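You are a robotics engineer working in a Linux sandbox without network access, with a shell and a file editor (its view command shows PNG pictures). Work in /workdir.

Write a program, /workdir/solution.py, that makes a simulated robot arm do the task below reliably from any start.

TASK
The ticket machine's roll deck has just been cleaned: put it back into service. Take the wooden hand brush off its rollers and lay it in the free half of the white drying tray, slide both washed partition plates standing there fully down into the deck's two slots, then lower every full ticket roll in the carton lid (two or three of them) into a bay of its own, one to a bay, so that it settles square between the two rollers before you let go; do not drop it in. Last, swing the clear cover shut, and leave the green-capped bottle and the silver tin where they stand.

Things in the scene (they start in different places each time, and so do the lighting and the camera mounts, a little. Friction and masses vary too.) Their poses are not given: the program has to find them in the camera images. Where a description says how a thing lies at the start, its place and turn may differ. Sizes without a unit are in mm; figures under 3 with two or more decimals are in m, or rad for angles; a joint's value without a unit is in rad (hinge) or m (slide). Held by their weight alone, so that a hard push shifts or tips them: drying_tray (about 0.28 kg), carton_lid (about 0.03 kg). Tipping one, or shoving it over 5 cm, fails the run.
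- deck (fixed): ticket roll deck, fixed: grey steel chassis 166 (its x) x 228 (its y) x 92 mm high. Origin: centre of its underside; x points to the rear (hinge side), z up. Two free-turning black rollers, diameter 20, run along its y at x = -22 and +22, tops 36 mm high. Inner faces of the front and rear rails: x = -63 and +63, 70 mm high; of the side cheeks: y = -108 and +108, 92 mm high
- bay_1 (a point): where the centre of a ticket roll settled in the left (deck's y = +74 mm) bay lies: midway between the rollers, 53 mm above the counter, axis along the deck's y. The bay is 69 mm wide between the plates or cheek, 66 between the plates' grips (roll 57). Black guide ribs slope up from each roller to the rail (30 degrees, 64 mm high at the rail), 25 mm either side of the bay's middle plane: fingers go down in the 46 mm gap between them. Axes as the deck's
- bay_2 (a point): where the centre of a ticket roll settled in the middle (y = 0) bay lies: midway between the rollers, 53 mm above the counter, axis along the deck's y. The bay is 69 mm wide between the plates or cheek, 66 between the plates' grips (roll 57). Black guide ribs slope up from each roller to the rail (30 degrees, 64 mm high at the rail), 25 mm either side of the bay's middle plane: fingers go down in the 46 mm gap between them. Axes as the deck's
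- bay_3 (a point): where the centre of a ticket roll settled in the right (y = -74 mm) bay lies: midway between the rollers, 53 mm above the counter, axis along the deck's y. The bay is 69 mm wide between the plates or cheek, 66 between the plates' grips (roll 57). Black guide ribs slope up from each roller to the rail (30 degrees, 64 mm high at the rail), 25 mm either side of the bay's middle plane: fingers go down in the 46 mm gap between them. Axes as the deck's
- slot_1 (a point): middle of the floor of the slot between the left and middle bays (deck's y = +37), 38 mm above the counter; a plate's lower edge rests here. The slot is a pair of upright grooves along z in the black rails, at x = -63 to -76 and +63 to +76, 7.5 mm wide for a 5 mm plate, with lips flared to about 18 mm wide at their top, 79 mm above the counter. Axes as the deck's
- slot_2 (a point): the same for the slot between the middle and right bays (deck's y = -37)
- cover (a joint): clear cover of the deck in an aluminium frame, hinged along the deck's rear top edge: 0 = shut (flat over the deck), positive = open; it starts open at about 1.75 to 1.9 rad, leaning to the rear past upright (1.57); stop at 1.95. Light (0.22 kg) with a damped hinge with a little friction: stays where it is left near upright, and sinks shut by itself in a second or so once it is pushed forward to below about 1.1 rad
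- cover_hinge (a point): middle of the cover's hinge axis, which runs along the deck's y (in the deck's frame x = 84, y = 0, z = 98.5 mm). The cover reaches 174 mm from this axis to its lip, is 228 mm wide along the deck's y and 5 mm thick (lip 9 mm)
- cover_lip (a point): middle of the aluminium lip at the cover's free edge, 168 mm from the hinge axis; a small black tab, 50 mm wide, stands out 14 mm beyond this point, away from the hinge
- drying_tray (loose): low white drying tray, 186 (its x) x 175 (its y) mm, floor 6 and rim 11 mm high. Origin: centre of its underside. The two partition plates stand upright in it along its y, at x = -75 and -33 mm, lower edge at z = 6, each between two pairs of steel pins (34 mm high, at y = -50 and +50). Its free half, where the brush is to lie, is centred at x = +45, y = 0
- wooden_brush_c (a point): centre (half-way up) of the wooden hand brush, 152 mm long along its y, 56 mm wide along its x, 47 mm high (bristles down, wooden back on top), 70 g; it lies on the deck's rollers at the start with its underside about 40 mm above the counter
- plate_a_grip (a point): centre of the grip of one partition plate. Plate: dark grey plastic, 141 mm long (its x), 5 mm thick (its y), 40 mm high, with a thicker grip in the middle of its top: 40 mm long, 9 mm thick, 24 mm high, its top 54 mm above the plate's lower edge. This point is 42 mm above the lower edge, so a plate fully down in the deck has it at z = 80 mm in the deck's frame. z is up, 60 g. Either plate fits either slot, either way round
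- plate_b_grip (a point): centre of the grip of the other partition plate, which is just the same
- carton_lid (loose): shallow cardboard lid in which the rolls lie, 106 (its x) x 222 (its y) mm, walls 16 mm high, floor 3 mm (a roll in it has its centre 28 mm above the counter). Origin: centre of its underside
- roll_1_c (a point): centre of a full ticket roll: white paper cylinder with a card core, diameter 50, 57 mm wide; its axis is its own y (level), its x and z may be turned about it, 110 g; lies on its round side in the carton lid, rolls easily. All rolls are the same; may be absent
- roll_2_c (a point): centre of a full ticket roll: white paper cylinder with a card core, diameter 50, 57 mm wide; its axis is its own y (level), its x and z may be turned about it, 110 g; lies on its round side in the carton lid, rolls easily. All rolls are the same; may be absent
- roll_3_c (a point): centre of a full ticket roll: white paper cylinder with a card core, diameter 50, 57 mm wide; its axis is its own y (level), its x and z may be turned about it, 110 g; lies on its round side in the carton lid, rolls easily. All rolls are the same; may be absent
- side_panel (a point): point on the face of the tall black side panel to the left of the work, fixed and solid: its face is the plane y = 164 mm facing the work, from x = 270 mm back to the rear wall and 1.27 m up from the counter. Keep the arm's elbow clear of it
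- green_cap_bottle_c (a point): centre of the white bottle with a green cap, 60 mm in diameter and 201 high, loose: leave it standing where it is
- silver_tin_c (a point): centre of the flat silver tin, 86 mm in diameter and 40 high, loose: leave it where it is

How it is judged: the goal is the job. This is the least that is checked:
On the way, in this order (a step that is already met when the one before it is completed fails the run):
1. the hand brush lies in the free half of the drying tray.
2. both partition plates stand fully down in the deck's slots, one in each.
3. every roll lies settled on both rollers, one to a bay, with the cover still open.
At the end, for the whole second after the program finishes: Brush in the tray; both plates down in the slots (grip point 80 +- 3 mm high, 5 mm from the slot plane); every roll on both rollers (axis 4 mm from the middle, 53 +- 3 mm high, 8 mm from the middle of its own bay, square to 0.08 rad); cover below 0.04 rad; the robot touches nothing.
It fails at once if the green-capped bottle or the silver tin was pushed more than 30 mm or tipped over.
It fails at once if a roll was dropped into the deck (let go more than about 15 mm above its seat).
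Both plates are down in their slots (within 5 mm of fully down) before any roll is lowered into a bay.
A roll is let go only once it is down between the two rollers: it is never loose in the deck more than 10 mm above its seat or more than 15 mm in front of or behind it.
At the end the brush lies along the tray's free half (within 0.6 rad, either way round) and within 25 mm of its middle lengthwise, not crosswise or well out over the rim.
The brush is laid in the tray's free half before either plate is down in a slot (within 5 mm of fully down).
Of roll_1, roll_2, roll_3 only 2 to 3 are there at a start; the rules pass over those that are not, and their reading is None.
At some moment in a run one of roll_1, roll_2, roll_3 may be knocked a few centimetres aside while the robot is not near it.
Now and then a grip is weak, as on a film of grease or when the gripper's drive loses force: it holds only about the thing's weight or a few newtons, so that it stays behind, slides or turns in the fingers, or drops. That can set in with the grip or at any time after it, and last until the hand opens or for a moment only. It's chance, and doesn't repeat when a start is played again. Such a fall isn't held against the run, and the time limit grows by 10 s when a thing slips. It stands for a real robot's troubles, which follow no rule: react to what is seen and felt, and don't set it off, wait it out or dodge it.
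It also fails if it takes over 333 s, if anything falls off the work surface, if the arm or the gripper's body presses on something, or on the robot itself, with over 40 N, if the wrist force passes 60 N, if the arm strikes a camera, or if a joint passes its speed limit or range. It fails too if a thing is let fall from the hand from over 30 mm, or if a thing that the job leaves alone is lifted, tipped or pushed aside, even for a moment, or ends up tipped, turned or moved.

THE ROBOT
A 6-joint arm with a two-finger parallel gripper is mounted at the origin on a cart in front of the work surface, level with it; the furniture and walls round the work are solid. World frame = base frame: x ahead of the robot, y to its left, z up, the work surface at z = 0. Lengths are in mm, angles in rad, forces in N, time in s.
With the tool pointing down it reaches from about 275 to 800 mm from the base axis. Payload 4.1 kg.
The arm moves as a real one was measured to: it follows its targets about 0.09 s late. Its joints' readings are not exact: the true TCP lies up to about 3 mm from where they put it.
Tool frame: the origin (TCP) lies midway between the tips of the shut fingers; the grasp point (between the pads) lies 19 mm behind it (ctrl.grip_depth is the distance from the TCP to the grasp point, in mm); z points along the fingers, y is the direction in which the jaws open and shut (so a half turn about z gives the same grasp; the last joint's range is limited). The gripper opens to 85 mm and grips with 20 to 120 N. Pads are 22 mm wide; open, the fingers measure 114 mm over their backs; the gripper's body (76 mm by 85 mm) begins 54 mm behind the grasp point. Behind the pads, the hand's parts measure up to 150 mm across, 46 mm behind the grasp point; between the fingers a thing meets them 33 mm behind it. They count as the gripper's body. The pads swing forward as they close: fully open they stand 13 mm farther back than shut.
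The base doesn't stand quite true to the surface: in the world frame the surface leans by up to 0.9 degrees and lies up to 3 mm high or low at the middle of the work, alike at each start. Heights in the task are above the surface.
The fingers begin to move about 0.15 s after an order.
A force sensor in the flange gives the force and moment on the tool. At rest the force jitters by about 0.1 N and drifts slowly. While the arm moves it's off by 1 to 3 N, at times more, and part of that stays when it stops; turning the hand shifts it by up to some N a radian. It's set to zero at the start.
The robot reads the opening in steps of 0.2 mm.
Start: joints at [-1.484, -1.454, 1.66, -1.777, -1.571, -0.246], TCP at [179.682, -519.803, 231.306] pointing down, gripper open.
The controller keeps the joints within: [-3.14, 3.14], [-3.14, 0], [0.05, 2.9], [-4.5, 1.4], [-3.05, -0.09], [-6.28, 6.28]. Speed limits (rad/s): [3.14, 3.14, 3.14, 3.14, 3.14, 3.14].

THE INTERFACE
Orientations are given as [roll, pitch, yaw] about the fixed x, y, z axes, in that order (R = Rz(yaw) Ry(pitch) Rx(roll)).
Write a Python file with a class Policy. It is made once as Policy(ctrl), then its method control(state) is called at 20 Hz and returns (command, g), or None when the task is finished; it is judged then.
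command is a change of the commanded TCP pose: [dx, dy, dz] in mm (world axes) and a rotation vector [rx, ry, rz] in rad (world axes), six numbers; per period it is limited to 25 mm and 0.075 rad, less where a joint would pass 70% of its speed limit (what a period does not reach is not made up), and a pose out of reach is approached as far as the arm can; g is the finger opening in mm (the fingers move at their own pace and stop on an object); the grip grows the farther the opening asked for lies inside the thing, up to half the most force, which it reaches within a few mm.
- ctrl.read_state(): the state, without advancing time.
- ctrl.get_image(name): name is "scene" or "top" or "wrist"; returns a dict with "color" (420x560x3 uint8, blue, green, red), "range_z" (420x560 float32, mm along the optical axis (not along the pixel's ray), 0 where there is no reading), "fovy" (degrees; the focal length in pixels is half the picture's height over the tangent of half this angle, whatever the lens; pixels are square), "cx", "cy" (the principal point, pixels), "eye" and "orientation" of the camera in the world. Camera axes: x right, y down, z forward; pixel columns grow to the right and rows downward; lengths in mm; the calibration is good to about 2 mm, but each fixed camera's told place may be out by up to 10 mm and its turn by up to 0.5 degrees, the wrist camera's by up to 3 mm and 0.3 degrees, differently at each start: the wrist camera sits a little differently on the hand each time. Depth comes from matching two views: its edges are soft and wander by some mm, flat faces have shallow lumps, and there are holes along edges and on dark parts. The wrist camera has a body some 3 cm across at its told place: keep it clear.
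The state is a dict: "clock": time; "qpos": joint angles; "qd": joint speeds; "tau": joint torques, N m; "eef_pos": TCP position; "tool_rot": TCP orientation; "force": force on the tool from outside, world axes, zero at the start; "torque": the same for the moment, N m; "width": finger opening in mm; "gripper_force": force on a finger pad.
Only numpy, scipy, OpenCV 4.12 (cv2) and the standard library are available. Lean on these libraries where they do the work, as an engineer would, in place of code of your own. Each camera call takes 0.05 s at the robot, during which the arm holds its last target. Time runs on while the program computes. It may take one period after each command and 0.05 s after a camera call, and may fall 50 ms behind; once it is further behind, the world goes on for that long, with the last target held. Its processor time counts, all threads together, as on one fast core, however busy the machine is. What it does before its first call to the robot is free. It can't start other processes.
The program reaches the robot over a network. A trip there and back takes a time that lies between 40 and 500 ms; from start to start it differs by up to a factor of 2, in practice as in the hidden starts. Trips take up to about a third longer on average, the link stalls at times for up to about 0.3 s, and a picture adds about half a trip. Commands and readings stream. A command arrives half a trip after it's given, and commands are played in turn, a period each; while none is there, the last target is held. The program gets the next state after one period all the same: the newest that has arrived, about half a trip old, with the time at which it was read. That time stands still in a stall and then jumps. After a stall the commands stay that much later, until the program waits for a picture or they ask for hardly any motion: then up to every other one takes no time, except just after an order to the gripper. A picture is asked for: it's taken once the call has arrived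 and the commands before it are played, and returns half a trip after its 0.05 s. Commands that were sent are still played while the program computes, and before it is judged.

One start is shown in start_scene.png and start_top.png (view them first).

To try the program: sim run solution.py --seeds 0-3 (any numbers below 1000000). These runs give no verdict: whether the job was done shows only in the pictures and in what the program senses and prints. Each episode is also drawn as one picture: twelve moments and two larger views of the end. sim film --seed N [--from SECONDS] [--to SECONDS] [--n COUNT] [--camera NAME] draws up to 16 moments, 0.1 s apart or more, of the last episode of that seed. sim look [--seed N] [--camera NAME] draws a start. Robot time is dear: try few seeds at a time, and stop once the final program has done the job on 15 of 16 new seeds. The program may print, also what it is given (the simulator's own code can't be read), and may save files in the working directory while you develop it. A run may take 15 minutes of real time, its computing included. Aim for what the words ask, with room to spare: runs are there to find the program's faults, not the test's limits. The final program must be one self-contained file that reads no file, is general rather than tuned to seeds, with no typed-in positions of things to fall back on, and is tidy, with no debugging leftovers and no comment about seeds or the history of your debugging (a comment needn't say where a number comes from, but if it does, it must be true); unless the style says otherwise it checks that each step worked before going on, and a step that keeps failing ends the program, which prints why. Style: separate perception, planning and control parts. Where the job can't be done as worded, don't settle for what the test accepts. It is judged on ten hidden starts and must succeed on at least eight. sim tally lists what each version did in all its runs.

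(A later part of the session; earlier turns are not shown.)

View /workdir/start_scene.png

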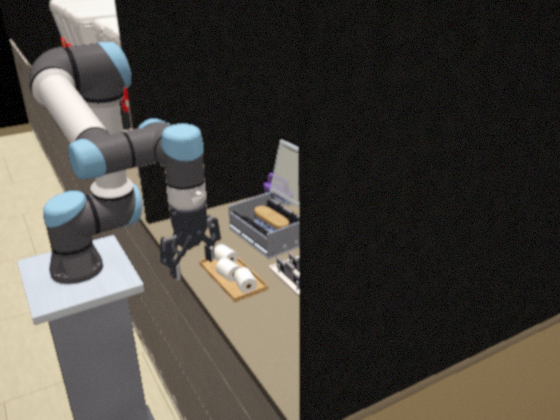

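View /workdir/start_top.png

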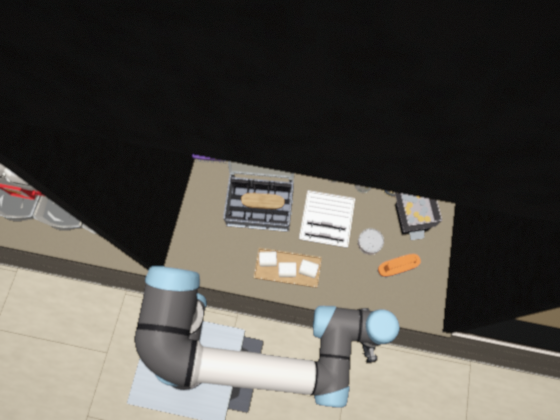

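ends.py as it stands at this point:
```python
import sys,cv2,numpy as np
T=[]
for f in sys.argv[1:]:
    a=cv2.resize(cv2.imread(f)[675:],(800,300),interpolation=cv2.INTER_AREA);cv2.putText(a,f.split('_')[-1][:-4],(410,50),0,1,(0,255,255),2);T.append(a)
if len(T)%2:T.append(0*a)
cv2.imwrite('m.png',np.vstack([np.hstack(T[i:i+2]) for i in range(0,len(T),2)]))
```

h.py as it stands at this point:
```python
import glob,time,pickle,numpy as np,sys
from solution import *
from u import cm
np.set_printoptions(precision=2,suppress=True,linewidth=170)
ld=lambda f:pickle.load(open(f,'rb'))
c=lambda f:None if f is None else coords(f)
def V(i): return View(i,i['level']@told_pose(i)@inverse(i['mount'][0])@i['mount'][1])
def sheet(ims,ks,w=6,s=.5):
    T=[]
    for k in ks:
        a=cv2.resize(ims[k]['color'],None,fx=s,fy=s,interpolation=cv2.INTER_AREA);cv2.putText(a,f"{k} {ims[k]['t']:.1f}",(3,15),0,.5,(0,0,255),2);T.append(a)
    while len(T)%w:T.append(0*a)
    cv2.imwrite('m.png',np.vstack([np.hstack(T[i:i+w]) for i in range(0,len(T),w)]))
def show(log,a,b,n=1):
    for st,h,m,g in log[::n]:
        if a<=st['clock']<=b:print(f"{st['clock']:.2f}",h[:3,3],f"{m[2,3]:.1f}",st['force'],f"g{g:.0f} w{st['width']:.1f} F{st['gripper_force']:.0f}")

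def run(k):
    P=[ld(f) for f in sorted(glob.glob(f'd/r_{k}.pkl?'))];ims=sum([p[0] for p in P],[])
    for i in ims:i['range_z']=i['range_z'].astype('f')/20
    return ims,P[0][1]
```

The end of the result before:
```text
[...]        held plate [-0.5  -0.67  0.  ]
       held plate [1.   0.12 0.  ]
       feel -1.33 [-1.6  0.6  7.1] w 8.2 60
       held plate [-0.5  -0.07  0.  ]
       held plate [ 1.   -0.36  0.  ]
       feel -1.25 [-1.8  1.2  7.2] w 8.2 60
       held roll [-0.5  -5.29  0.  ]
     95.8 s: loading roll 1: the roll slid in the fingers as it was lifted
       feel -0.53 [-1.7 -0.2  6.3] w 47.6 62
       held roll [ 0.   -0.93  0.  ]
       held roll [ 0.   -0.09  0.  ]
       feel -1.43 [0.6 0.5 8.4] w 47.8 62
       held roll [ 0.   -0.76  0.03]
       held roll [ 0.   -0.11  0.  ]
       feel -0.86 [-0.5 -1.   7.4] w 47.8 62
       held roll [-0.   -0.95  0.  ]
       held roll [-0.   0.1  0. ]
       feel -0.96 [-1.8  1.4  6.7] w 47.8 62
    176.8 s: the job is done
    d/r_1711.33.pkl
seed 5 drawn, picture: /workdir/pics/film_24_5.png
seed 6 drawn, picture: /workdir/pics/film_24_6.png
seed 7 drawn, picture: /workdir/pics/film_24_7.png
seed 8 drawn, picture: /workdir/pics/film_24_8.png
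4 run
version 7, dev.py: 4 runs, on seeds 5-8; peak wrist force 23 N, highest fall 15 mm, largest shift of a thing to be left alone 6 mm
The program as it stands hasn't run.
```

```bash
cd /workdir; python3 ends.py pics/film_24_*; mv m.png m2.png; python3 -c "
from h import *
ims,log=run('1711.33');show(log,40.3,44,1);sheet(ims,range(12,24));print();show(log,94,96,1)
ims,log=run('1716.56');print();show(log,37.8,39.6)
"
```

View /workdir/m.png

View /workdir/m2.png

```text
40.33 [ 562.62 -271.28   29.76] 29.8 [-0.73  1.35 -0.19] g0 w21.1 F0
40.37 [ 562.62 -271.28   29.76] 29.7 [-0.42  1.36  0.09] g0 w21.1 F0
40.42 [ 562.62 -271.28   29.76] 29.7 [-0.81  1.3   0.17] g0 w21.1 F0
40.48 [ 562.62 -271.28   29.76] 29.7 [-0.76  1.61  0.29] g0 w21.1 F0
40.52 [ 562.62 -271.28   29.76] 29.7 [-0.75  1.42  0.4 ] g0 w21.1 F0
40.57 [ 562.62 -271.28   29.76] 29.7 [-0.55  1.52 -0.  ] g0 w21.1 F0
40.62 [ 562.62 -271.28   29.76] 29.7 [-0.97  1.32 -0.03] g0 w16.3 F0
40.67 [ 562.62 -271.28   29.76] 29.7 [-0.96  1.34  0.21] g0 w9.0 F1
40.70 [ 562.62 -271.28   29.76] 29.9 [-0.46  1.76  0.01] g0 w8.2 F60
40.78 [ 562.62 -271.28   29.76] 29.9 [-0.46  1.57  0.83] g0 w8.2 F60
40.83 [ 562.62 -271.28   29.76] 29.9 [-0.59  1.46  0.89] g0 w8.2 F60
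40.88 [ 562.62 -271.28   29.81] 29.9 [-0.65  1.76  0.78] g0 w8.2 F60
40.92 [ 562.62 -271.28   30.08] 29.9 [-0.59  1.47  0.84] g0 w8.2 F60
40.98 [ 562.62 -271.28   30.74] 29.9 [-0.82  1.6   0.78] g0 w8.2 F60
41.03 [ 562.62 -271.28   31.94] 29.9 [-0.64  1.68  0.99] g0 w8.2 F60
41.07 [ 562.62 -271.28   33.74] 29.9 [-0.39  1.83  1.13] g0 w8.2 F60
41.12 [ 562.62 -271.28   36.02] 29.9 [-0.3   1.6   0.49] g0 w8.2 F60
41.16 [ 562.62 -271.28   38.49] 29.9 [-0.37  1.27 -0.43] g0 w8.2 F60
41.23 [ 562.62 -271.28   40.78] 30.2 [-0.97  1.75 -1.2 ] g0 w8.2 F60
41.27 [ 562.62 -271.28   42.58] 30.7 [-0.84  1.43 -1.79] g0 w8.2 F60
41.33 [ 562.62 -271.28   43.78] 31.9 [-0.89  1.46 -1.46] g0 w8.2 F60
41.38 [ 562.62 -271.28   44.43] 34.0 [-1.16  1.45 -2.05] g0 w8.2 F60
41.42 [ 562.62 -271.28   44.7 ] 35.4 [-1.08  1.51 -2.13] g0 w8.2 F60
41.48 [ 562.62 -271.28   44.76] 38.6 [-1.04  1.33 -1.02] g0 w8.2 F60
41.53 [ 562.62 -271.28   44.76] 40.7 [-1.05  2.16 -1.47] g0 w8.2 F60
41.58 [ 562.62 -271.28   44.76] 42.5 [-1.1   1.79 -1.13] g0 w8.2 F60
41.63 [ 562.62 -271.28   44.76] 43.6 [-1.14  2.03 -0.76] g0 w8.2 F60
41.68 [ 562.62 -271.28   44.76] 44.3 [-1.5   2.19 -1.03] g0 w8.2 F60
41.73 [ 562.62 -271.28   44.97] 44.6 [-1.6   2.16 -1.13] g0 w8.2 F60
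42.06 [ 562.62 -271.28   45.94] 44.7 [-1.61  2.28 -1.5 ] g0 w8.2 F60
42.11 [ 562.62 -271.28   48.35] 44.7 [-1.38  2.17 -1.33] g0 w8.2 F60
42.16 [ 562.62 -271.28   52.75] 44.7 [-1.67  2.52 -1.18] g0 w8.2 F60
42.22 [ 562.62 -271.28   59.35] 44.7 [-1.76  1.85 -1.17] g0 w8.2 F60
42.24 [ 562.62 -271.28   67.94] 44.7 [-1.69  2.19 -1.1 ] g0 w8.2 F60
42.31 [ 562.62 -271.28   77.97] 45.3 [-1.37  2.25 -1.48] g0 w8.2 F60
42.37 [ 562.62 -271.28   88.76] 46.8 [-1.48  1.52 -1.78] g0 w8.2 F60
42.41 [ 562.52 -271.27   99.66] 49.1 [-0.94  2.03 -1.65] g0 w8.2 F60
42.47 [ 561.95 -271.2   110.08] 54.7 [ 0.01  1.34 -1.89] g0 w8.2 F59
42.50 [ 560.31 -271.01  119.43] 59.2 [-0.31  0.84 -2.19] g0 w8.7 F18
42.56 [ 556.97 -270.61  127.07] 69.0 [-1.13  1.72 -1.23] g0 w8.8 F5
42.62 [ 551.56 -269.97  132.62] 80.7 [-1.56  1.6  -1.42] g0 w8.8 F4
42.66 [ 544.06 -269.09  136.07] 89.6 [-0.85  2.14 -1.1 ] g0 w8.8 F2
42.71 [ 534.85 -267.99  137.79] 100.4 [0.16 1.09 1.04] g0 w3.9 F0
42.74 [ 534.85 -267.99  137.79] 107.3 [-0.56  1.47  0.26] g21 w0.5 F0
42.81 [ 534.85 -267.99  137.79] 119.7 [-1.05  0.81  1.17] g21 w0.0 F0
42.85 [ 534.85 -267.99  137.79] 126.0 [0.03 1.67 0.38] g21 w0.0 F0
42.91 [ 534.85 -267.99  137.79] 132.4 [1.07 2.07 0.66] g21 w0.0 F0
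42.96 [ 534.85 -267.99  137.79] 135.8 [-1.88  2.26 -0.5 ] g21 w0.0 F0
43.01 [ 534.85 -267.99  137.79] 137.4 [-2.75  2.87  0.83] g21 w0.0 F0
43.07 [ 534.85 -267.99  137.79] 138.0 [-1.52  1.88 -0.19] g21 w0.0 F0
43.12 [ 534.85 -267.99  137.79] 138.0 [-0.89  1.32 -0.07] g21 w4.8 F0
43.16 [ 534.85 -267.99  137.79] 137.9 [-1.02  1.62  0.23] g21 w10.9 F0
43.20 [ 534.85 -267.99  137.79] 137.9 [-0.97  1.51  0.48] g21 w17.0 F0
43.24 [ 534.85 -267.99  137.92] 137.8 [-0.82  1.53 -0.  ] g21 w20.7 F0
43.32 [ 534.85 -267.99  138.49] 137.8 [-0.68  1.32  0.19] g21 w21.1 F0
43.36 [ 534.85 -267.99  139.91] 137.8 [-0.97  1.65  0.04] g21 w21.1 F0
43.41 [ 534.85 -267.99  142.51] 137.8 [-1.11  1.48 -0.07] g21 w21.1 F0
43.46 [ 534.85 -267.99  146.41] 137.8 [-1.09  1.41 -0.36] g21 w21.1 F0
43.51 [ 534.85 -267.99  151.49] 137.8 [-1.12  1.64 -0.01] g21 w21.1 F0
43.56 [ 534.85 -267.99  157.31] 138.1 [-0.7   1.84 -0.43] g21 w21.1 F0
43.62 [ 534.85 -267.99  163.18] 139.0 [-1.26  1.74 -0.72] g21 w21.1 F0
43.66 [ 534.85 -267.99  168.39] 140.4 [-1.57  1.85 -0.55] g21 w21.1 F0
43.71 [ 534.85 -267.99  172.47] 143.1 [-1.02  2.09 -0.78] g21 w21.1 F0
43.75 [ 534.85 -267.99  175.27] 146.4 [-1.15  2.33 -1.19] g21 w21.1 F0
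43.81 [ 534.85 -267.99  176.88] 152.1 [-1.2   2.65 -0.33] g21 w21.1 F0
43.85 [ 534.85 -267.99  177.58] 156.8 [-1.65  2.03 -0.08] g21 w21.1 F0
43.92 [ 534.85 -267.99  177.77] 164.3 [-1.84  2.   -0.19] g21 w21.1 F0
43.96 [ 534.85 -267.99  177.79] 168.5 [-1.6   1.94  0.38] g21 w21.1 F0

94.01 [ 433.29 -310.14   15.32] 23.5 [-1.59  1.82 -0.28] g62 w62.1 F0
94.06 [ 433.29 -310.14   15.27] 21.8 [-0.82  1.44 -0.31] g62 w62.1 F0
94.09 [ 433.29 -310.14   15.27] 20.6 [-1.07  1.34  0.28] g62 w62.1 F0
94.15 [ 433.29 -310.14   15.27] 18.8 [-1.34  1.55  0.17] g62 w62.1 F0
94.20 [ 433.29 -310.14   15.27] 17.5 [-1.55  0.86  0.16] g62 w62.1 F0
94.25 [ 433.29 -310.14   15.27] 16.5 [-1.19  1.51 -0.61] g62 w62.1 F0
94.29 [ 433.29 -310.14   15.27] 16.0 [-1.42  1.62 -0.17] g62 w62.1 F0
94.35 [ 433.29 -310.14   15.27] 15.5 [-1.49  1.58 -0.15] g32 w62.1 F0
94.41 [ 433.29 -310.14   15.27] 15.3 [-1.44  1.66 -0.09] g32 w62.1 F0
94.44 [ 433.29 -310.14   15.27] 15.2 [-1.25  1.54 -0.08] g32 w62.1 F0
94.50 [ 433.29 -310.14   15.27] 15.2 [-1.29  1.75 -0.01] g32 w62.1 F0
94.55 [ 433.29 -310.14   15.27] 15.2 [-0.98  1.57 -0.17] g32 w62.1 F0
94.61 [ 433.29 -310.14   15.27] 15.3 [-1.32  1.74 -0.02] g32 w62.1 F0
94.63 [ 433.29 -310.14   15.27] 15.3 [-1.4   1.86 -0.08] g32 w62.1 F0
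94.70 [ 433.29 -310.14   15.27] 15.2 [-1.    1.62  0.03] g32 w57.3 F0
94.75 [ 433.29 -310.14   15.27] 15.2 [0.48 1.86 2.21] g32 w50.1 F3
94.80 [ 433.29 -310.14   15.27] 15.7 [-4.59  5.4  10.35] g32 w47.9 F60
94.85 [ 433.29 -310.14   15.27] 15.7 [-4.05  4.86 10.01] g32 w47.9 F60
94.91 [ 433.29 -310.14   15.27] 15.7 [-4.17  4.68  9.61] g32 w47.9 F60
94.95 [ 433.29 -310.14   15.32] 15.7 [-4.16  4.62  9.97] g32 w47.9 F60
95.00 [ 433.29 -310.14   15.59] 15.7 [-3.81  4.6   9.87] g32 w47.9 F60
95.05 [ 433.29 -310.14   16.24] 15.7 [-4.03  4.79  9.87] g32 w47.9 F60
95.11 [ 433.29 -310.14   17.44] 15.7 [-4.02  4.73  9.53] g32 w47.9 F60
95.15 [ 433.29 -310.14   19.24] 15.7 [-3.86  4.78  9.73] g32 w47.9 F60
95.19 [ 433.29 -310.14   21.53] 15.7 [-3.8   4.59  8.82] g32 w47.9 F60
95.25 [ 433.29 -310.14   24.  ] 15.8 [-1.92  3.06  4.27] g32 w47.9 F61
95.29 [ 433.29 -310.14   26.29] 16.0 [-1.43  1.87 -0.99] g32 w47.9 F62
95.36 [ 433.29 -310.14   28.09] 16.8 [-1.    1.72 -1.2 ] g32 w47.8 F62
95.40 [ 433.29 -310.14   29.29] 18.0 [-1.03  1.75 -0.93] g32 w48.1 F51
95.45 [ 433.29 -310.14   29.94] 19.8 [-0.87  1.32 -1.35] g32 w49.5 F11
95.50 [ 433.29 -310.14   30.21] 22.1 [-1.37  1.52 -1.08] g32 w49.5 F8
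95.55 [ 433.29 -310.14   30.27] 24.4 [-1.52  0.84 -1.3 ] g32 w48.5 F39
95.61 [ 433.29 -310.14   30.27] 26.9 [-1.87  1.7  -1.3 ] g32 w47.6 F62
95.66 [ 433.29 -310.14   30.27] 28.4 [-1.99  1.54 -1.27] g32 w47.6 F62
95.69 [ 433.29 -310.14   30.27] 29.1 [-1.9   1.92 -1.33] g32 w47.6 F62
95.75 [ 433.29 -310.14   30.27] 29.9 [-1.4   1.6  -0.97] g32 w47.6 F62
95.80 [ 433.29 -310.14   29.37] 30.1 [-1.77  1.69 -0.95] g32 w47.6 F62

37.83 [ 507.64 -388.91   30.64] 37.8 [ 1.37 -0.8  -0.57] g21 w21.1 F0
37.88 [ 507.64 -388.91   30.36] 36.1 [ 1.11 -0.9   0.29] g21 w21.1 F0
37.94 [ 507.64 -388.91   30.25] 34.2 [ 0.84 -1.04  0.22] g21 w21.1 F0
37.98 [ 507.64 -388.91   30.23] 33.1 [ 1.33 -1.04  0.3 ] g21 w21.1 F0
38.03 [ 507.64 -388.91   30.23] 31.9 [ 1.27 -0.83  0.38] g21 w21.1 F0
38.08 [ 507.64 -388.91   30.23] 31.1 [ 1.43 -0.92  0.44] g21 w21.1 F0
38.14 [ 507.64 -388.91   30.23] 30.5 [ 1.06 -0.63 -0.04] g0 w21.1 F0
38.19 [ 507.64 -388.91   30.23] 30.3 [ 1.13 -0.62 -0.25] g0 w21.1 F0
38.24 [ 507.64 -388.91   30.23] 30.2 [ 1.1  -0.66  0.09] g0 w21.1 F0
38.28 [ 507.64 -388.91   30.23] 30.2 [ 1.33 -0.68 -0.05] g0 w21.1 F0
38.33 [ 507.64 -388.91   30.23] 30.2 [ 0.99 -0.83 -0.19] g0 w21.1 F0
38.37 [ 507.64 -388.91   30.23] 30.2 [ 0.93 -0.78  0.01] g0 w21.1 F0
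38.43 [ 507.64 -388.91   30.23] 30.2 [ 0.94 -0.84  0.19] g0 w21.1 F0
38.49 [ 507.64 -388.91   30.23] 30.2 [ 0.97 -0.71  0.02] g0 w15.1 F0
38.53 [ 507.64 -388.91   30.23] 30.2 [ 0.65 -0.68  0.8 ] g0 w9.0 F2
38.58 [ 507.64 -388.91   30.23] 30.4 [ 0.92 -1.09 -0.48] g0 w8.0 F60
38.63 [ 507.64 -388.91   30.23] 30.3 [ 0.97 -1.04  1.87] g0 w8.0 F60
38.69 [ 507.64 -388.91   30.23] 30.4 [ 0.87 -0.98  1.59] g0 w8.0 F60
38.73 [ 507.64 -388.91   30.29] 30.4 [ 0.98 -1.2   1.5 ] g0 w8.0 F60
38.77 [ 507.64 -388.91   30.56] 30.3 [ 1.13 -1.02  1.55] g0 w8.0 F60
38.82 [ 507.64 -388.91   31.21] 30.4 [ 0.98 -1.06  1.47] g0 w8.0 F60
38.88 [ 507.64 -388.91   32.41] 30.4 [ 0.83 -0.79  1.21] g0 w8.0 F60
38.94 [ 507.64 -388.91   34.21] 30.3 [ 1.23 -0.82 -0.46] g0 w8.7 F26
38.98 [ 507.64 -388.91   36.5 ] 30.3 [ 1.03 -0.78 -0.08] g0 w8.8 F7
39.04 [ 507.64 -388.91   38.97] 30.4 [ 0.9  -0.71 -0.36] g0 w9.0 F4
39.07 [ 507.64 -388.91   41.26] 30.6 [ 0.58 -0.64 -0.34] g0 w9.0 F4
39.14 [ 507.64 -388.91   43.06] 31.8 [ 0.76 -0.5  -0.31] g0 w9.0 F4
39.17 [ 507.64 -388.91   44.26] 32.7 [ 0.62 -0.91 -0.83] g0 w9.0 F3
39.23 [ 507.64 -388.91   44.91] 34.8 [ 0.79 -0.58 -0.79] g0 w9.0 F3
39.28 [ 507.64 -388.91   45.18] 37.1 [ 0.51 -0.24 -0.56] g0 w7.8 F64
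39.33 [ 507.64 -388.91   45.23] 39.4 [ 0.8  -0.89 -0.37] g0 w7.8 F64
39.38 [ 507.64 -388.91   45.23] 41.2 [ 0.46 -0.76 -0.55] g0 w7.8 F64
39.43 [ 507.64 -388.91   45.23] 43.2 [ 0.18 -0.64 -0.93] g0 w7.8 F64
39.48 [ 507.64 -388.91   45.23] 44.1 [ 0.5  -0.17 -0.19] g0 w7.8 F64
39.53 [ 507.64 -388.91   44.33] 44.9 [ 0.35 -0.84 -0.52] g0 w7.8 F64
```

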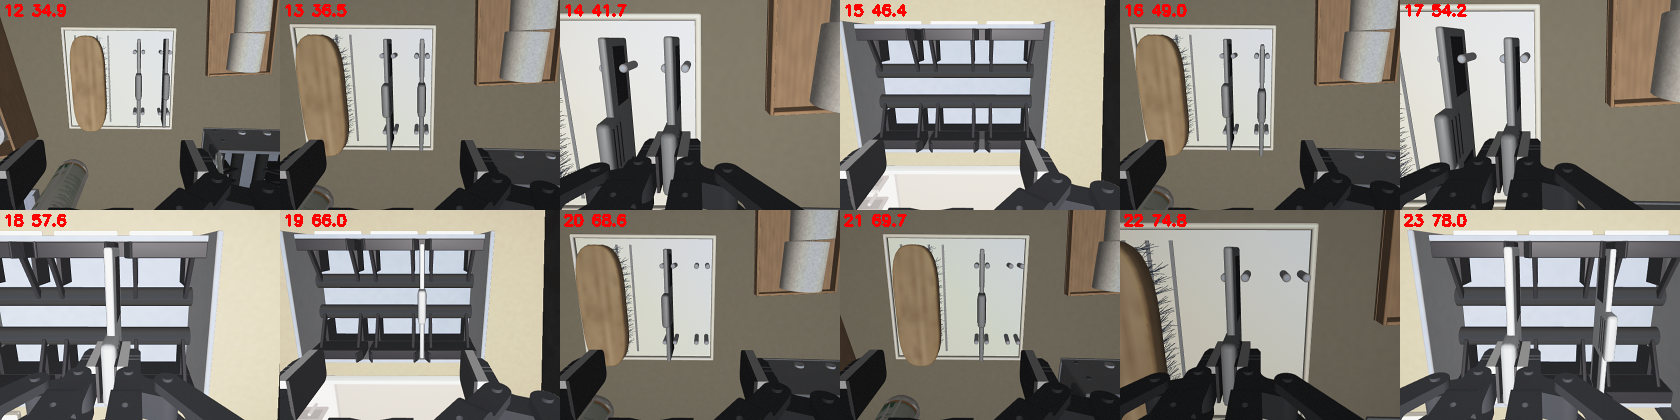

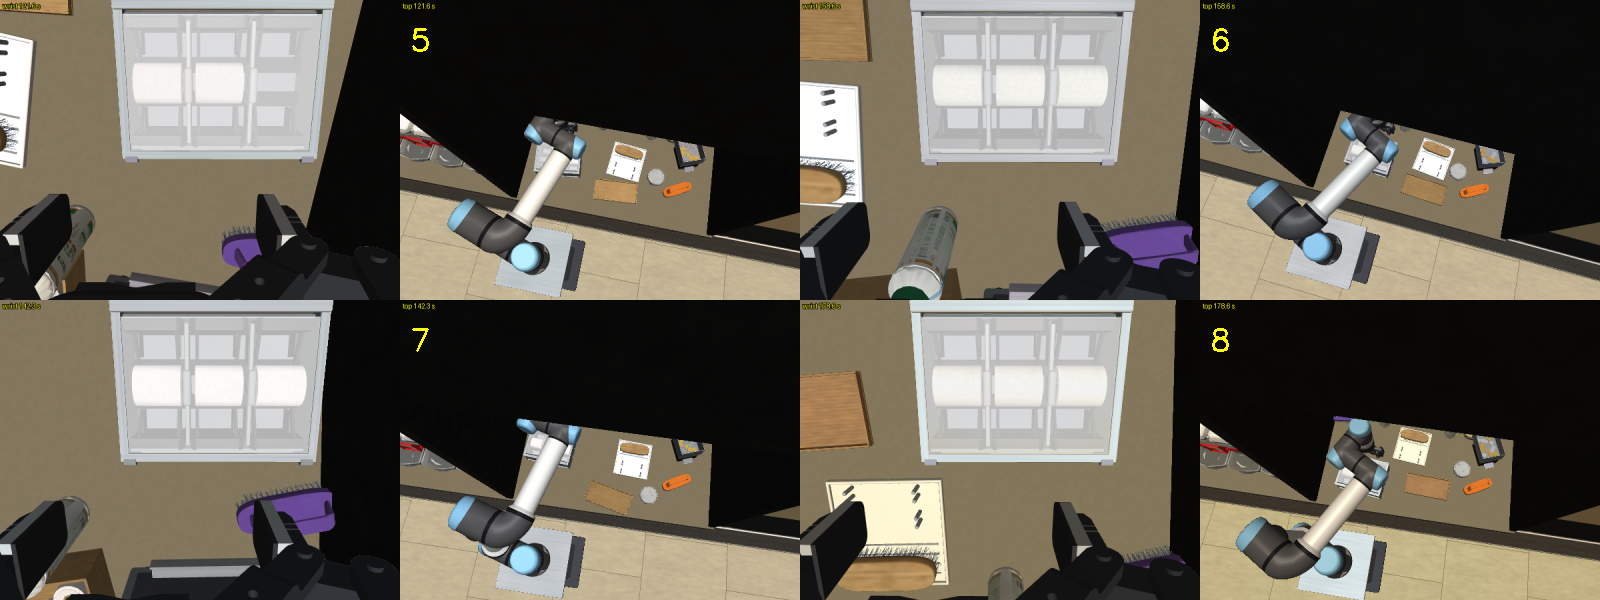

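```bash
cd /workdir; cat > inj.txt <<'E'

_P2 = Policy
_carry = Job.carry
def _c(s, goal, cl):
    n = s.load.kind.name; s.cnt = getattr(s, 'cnt', {}); s.cnt[n] = s.cnt.get(n, 0) + 1
    k0 = int(np.random.default_rng().integers(12, 32)) if s.cnt[n] in DROPS.get(n, ()) else 9999
    for k, (c, g) in enumerate(_carry(s, goal, cl)):
        if k == k0: print('   INJECT', n, round(s.arm.state['clock'], 1), np.round(to_local(s.deck, s.arm.hand[:3, 3])))
        yield c, (s.load.kind.width + 2 if k0 <= k < k0 + 6 else g)
Job.carry = _c
E
(cat solution.py rec.txt inj.txt; echo "DROPS={'brush':(1,),'roll':(1,3)}") > dev.py; sim run dev.py --seeds 9-12 > o.txt; grep -v -e '  place' -e '  held' -e '  feel' o.txt; sim tally | tail -2; python3 ends.py $(grep -o '/workdir/pics/.*png' o.txt)
```

View /workdir/m.png

```text
seed 9: ran (233.12 s, 1.8 s of it while the program computed)
  peaks (forces smoothed over 0.04 s; joint_speed as a share of its limit): {'wrist_N': 20.11, 'joint_speed': 0.57}
  printed:
     12.9 s: there are 3 rolls to load
     14.6 s: finding the work: done
       INJECT brush 25.1 [  34. -251.  132.]
     25.8 s: laying the brush in the tray: the load slipped out of the fingers
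     48.8 s: laying the brush in the tray: done
     67.6 s: fitting plate 1: done
     87.9 s: fitting plate 2: done
       INJECT roll 98.8 [-94. -99. 128.]
     99.5 s: loading roll 1: the load slipped out of the fingers
    124.4 s: loading roll 1: done
       INJECT roll 135.6 [ -65. -158.  128.]
    136.3 s: loading roll 2: the load slipped out of the fingers
    160.2 s: loading roll 2: done
    172.2 s: loading roll 3: no roll is to be found
    187.1 s: loading roll 3: no roll is to be found
    201.8 s: loading roll 3: no roll is to be found
    216.5 s: loading roll 3: no roll is to be found
    231.2 s: loading roll 3: no roll is to be found
    231.2 s: stopped: loading roll 3 keeps failing: no roll is to be found
    d/r_1717.10.pkl
seed 10: stopped at 130.98 s: the force at the wrist passed 60 N (130.98 s, 0.84 s of it while the program computed)
  peaks (forces smoothed over 0.04 s; joint_speed as a share of its limit): {'wrist_N': 61.42, 'joint_speed': 0.54}
  printed:
     11.8 s: there are 2 rolls to load
     13.3 s: finding the work: done
       INJECT brush 23.0 [  -0. -142.  133.]
     23.6 s: laying the brush in the tray: the load slipped out of the fingers
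     50.8 s: laying the brush in the tray: done
     68.3 s: fitting plate 1: done
     87.7 s: fitting plate 2: done
       INJECT roll 97.7 [  35. -220.  128.]
     98.4 s: loading roll 1: the load slipped out of the fingers
    120.6 s: loading roll 1: done
       INJECT roll 130.2 [  -0. -139.  128.]
seed 11: ran (259.87 s, 1.36 s of it while the program computed)
  peaks (forces smoothed over 0.04 s; joint_speed as a share of its limit): {'wrist_N': 17.47, 'joint_speed': 0.56}
  printed:
     12.4 s: there are 3 rolls to load
     14.3 s: finding the work: done
       INJECT brush 23.8 [ -1. -89. 131.]
     24.6 s: laying the brush in the tray: the load slipped out of the fingers
     46.7 s: laying the brush in the tray: done
     64.8 s: fitting plate 1: done
     84.5 s: fitting plate 2: done
       INJECT roll 95.4 [ -94. -112.  127.]
     96.2 s: loading roll 1: the load slipped out of the fingers
    117.2 s: loading roll 1: done
       INJECT roll 127.8 [ -84. -173.  127.]
    128.5 s: loading roll 2: the load slipped out of the fingers
    141.1 s: loading roll 2: the roll slid in the fingers as it was lifted
    157.9 s: loading roll 2: the grip on the roll is weak
    187.5 s: loading roll 2: done
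    199.4 s: loading roll 3: no roll is to be found
    214.1 s: loading roll 3: no roll is to be found
    228.6 s: loading roll 3: no roll is to be found
    243.4 s: loading roll 3: no roll is to be found
    258.0 s: loading roll 3: no roll is to be found
    258.0 s: stopped: loading roll 3 keeps failing: no roll is to be found
    d/r_1688.54.pkl
seed 12: stopped at 41.82 s: the force at the wrist passed 60 N (41.82 s, 0.67 s of it while the program computed)
  peaks (forces smoothed over 0.04 s; joint_speed as a share of its limit): {'wrist_N': 60.27, 'joint_speed': 0.4}
  printed:
     12.6 s: there are 3 rolls to load
     14.6 s: finding the work: done
       INJECT brush 24.9 [   8. -212.  133.]
     25.7 s: laying the brush in the tray: the load slipped out of the fingers
seed 9 drawn, picture: /workdir/pics/film_28_9.png
seed 10 drawn, picture: /workdir/pics/film_28_10.png
seed 11 drawn, picture: /workdir/pics/film_28_11.png
seed 12 drawn, picture: /workdir/pics/film_28_12.png
4 run
version 8, dev.py: 4 runs, on seeds 9-12; peak wrist force 61 N, highest fall 817 mm, largest shift of a thing to be left alone 40 mm
The program as it stands hasn't run.
```

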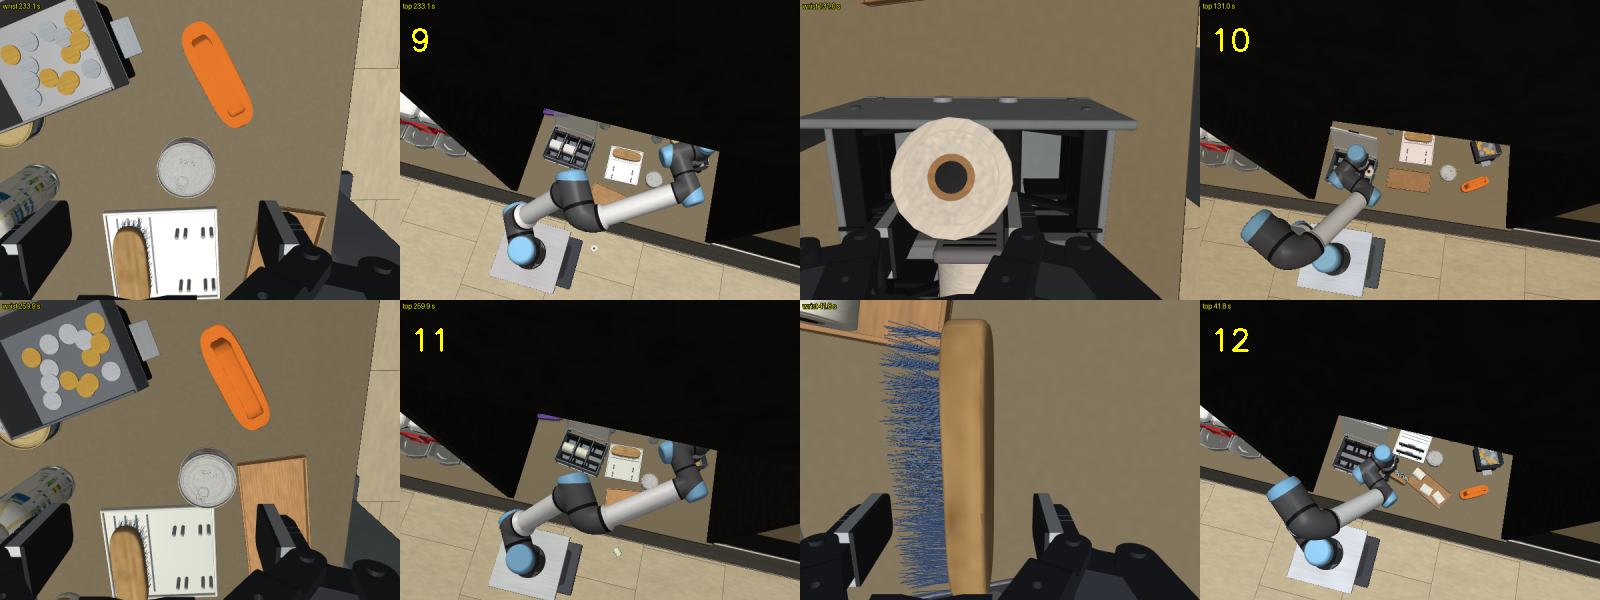

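```bash
cd /workdir; python3 -c "
from h import *
A=[]
for k in ['1717.10','1688.54']:
  ims,log=run(k);ks=[j for j,i in enumerate(ims) if (24<i['t']<40 or 95<i['t']<108 or 128<i['t']<160) and i['hand'][2,3]>140];A+=[ims[j] for j in [7]+ks]
sheet(A,range(len(A)))
"; sim film --seed 12 --from 24.8 --to 26.3 --n 8 --camera top
```

View /workdir/m.png

```bash
cd /workdir; cp $(ls -t pics/part_12* | head -1) m2.png
```

View /workdir/m2.png

```text
picture: /workdir/pics/part_1_12.png
```

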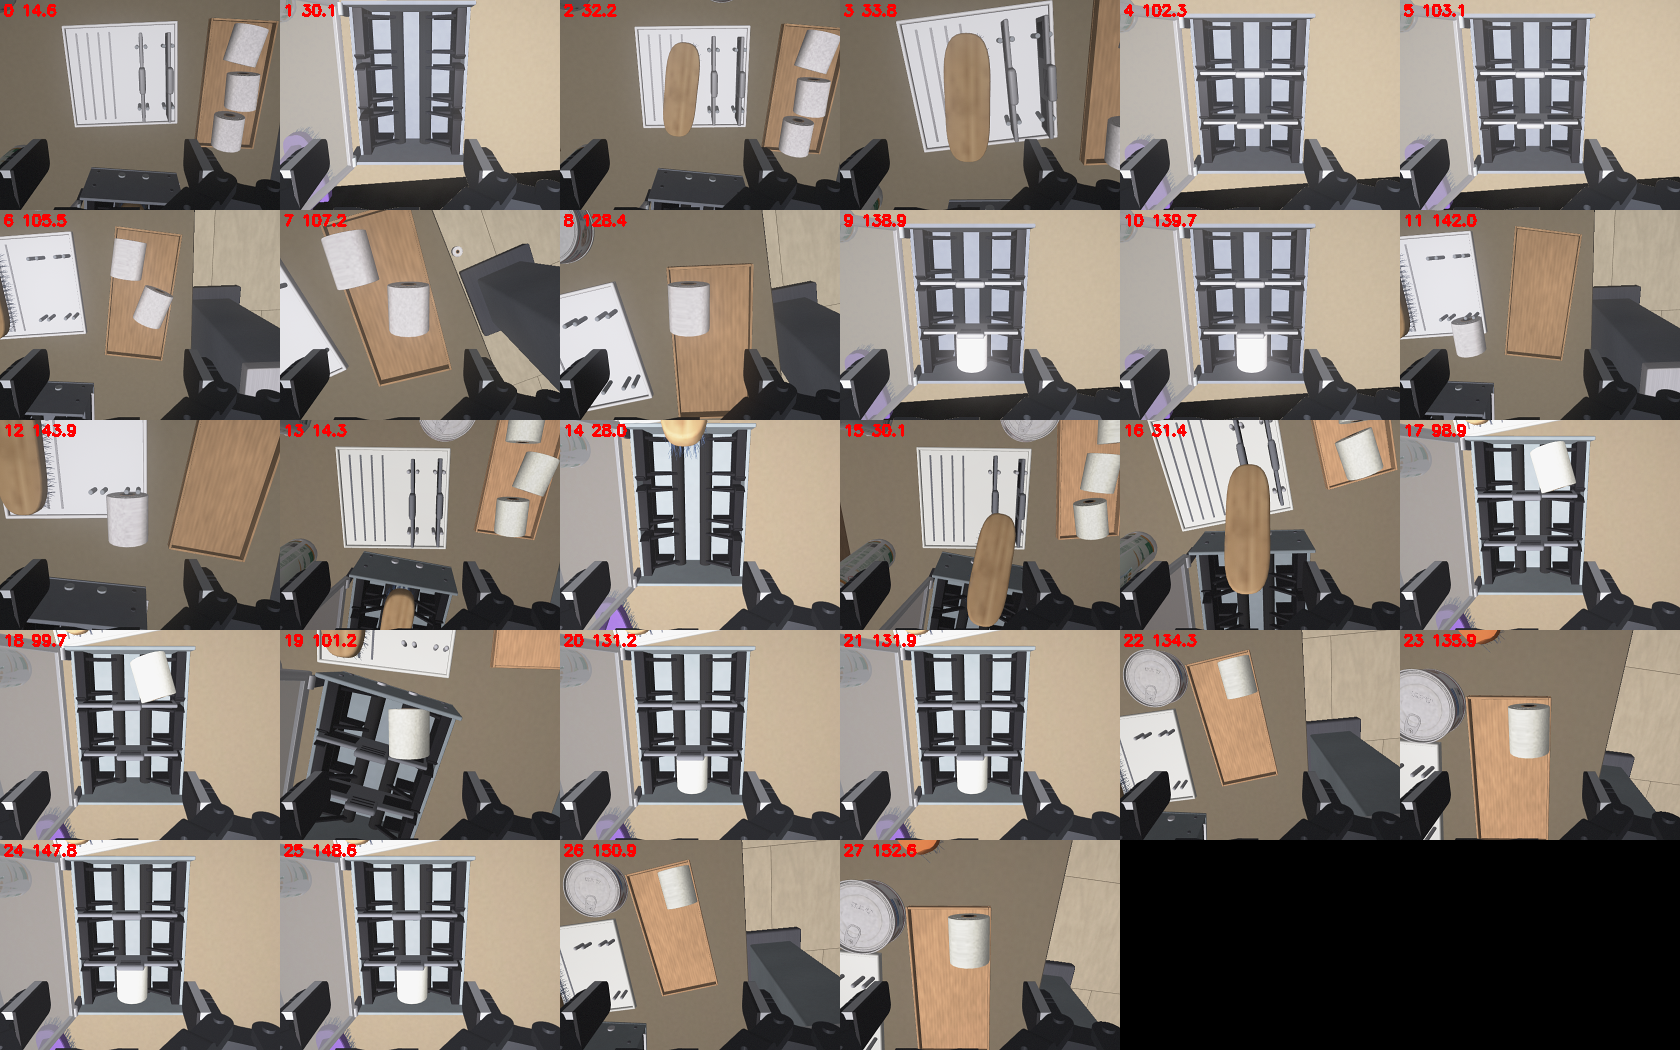

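```text
ls: cannot access 'pics/part_12*': No such file or directory
cp: missing destination file operand after 'm2.png'
Try 'cp --help' for more information.
```

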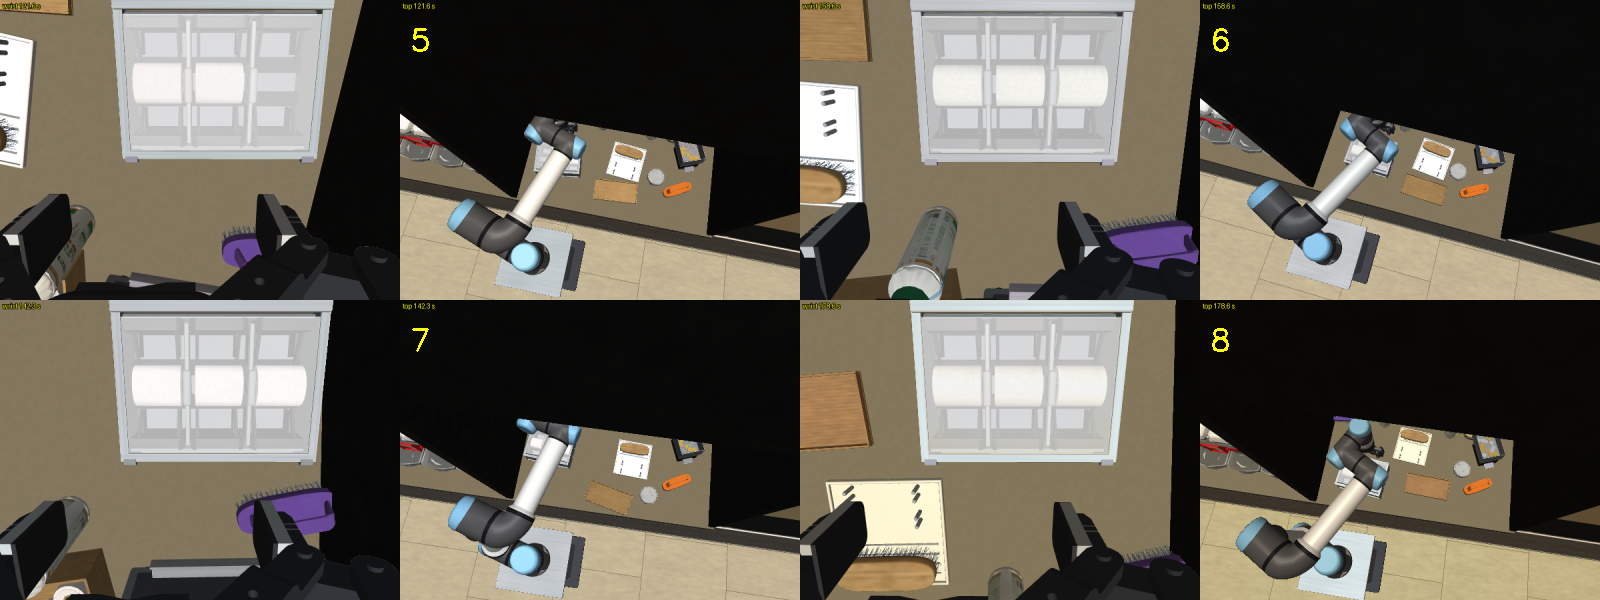

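```bash
cd /workdir; python3 -c "
from h import *
for f in sorted(glob.glob('d/r_*.pkl')+glob.glob('d/r_*.pkl0')):
  try: log=ld(f)[1]
  except Exception: continue
  o=[]
  for g,it in itertools.groupby(log,lambda r:r[3]):
    r=[x[0] for x in it];F=np.array([s['gripper_force'] for s in r]);t=np.array([s['clock'] for s in r]);w=np.array([s['width'] for s in r])
    if g in(0,32,34) and F.max()>3:
      k=np.argmax(F>3);lo=np.flatnonzero(F[k+2:]<45)+k+2
      o.append(f'{g:.0f}:'+(f'[{t[lo[0]]-t[k]:.1f}-{t[lo[-1]]-t[k]:.1f} F{np.median(F[lo]):.0f}]' if len(lo) else 'ok'))
  print(f,*o)
"
```

View /workdir/pics/part_1_12.png

```text
d/r_1683.95.pkl 34:ok 0:ok 0:ok 32:ok 32:ok
d/r_1685.72.pkl0 34:[0.2-0.4 F29] 0:ok 0:ok 32:ok 32:ok 32:ok
d/r_1688.54.pkl0 34:[2.5-2.9 F0] 34:ok 0:ok 0:ok 32:[2.9-3.2 F0] 32:ok 32:[2.9-3.3 F0] 32:[0.4-2.8 F13] 32:[0.2-4.4 F19] 32:ok
d/r_1689.14.pkl 34:ok 0:ok 0:ok 32:ok 32:ok 32:ok
d/r_1696.79.pkl 0:ok 0:[0.2-10.0 F27] 32:ok 32:ok
d/r_1711.33.pkl0 34:ok 0:[1.8-2.0 F4] 0:ok 0:ok 32:[0.7-0.8 F11] 32:ok 32:ok 32:ok
d/r_1716.31.pkl0 34:ok 0:ok 0:ok 32:ok 32:ok
d/r_1716.56.pkl0 34:[0.3-0.5 F14] 0:[0.4-0.7 F4] 0:ok 0:ok 32:ok 32:ok 32:ok
d/r_1717.10.pkl0 34:[3.3-3.5 F0] 34:ok 0:ok 0:ok 32:[2.9-3.2 F0] 32:ok 32:[3.2-3.6 F0] 32:ok
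d/r_1722.45.pkl 34:ok 0:ok 0:ok 32:ok 32:ok
```

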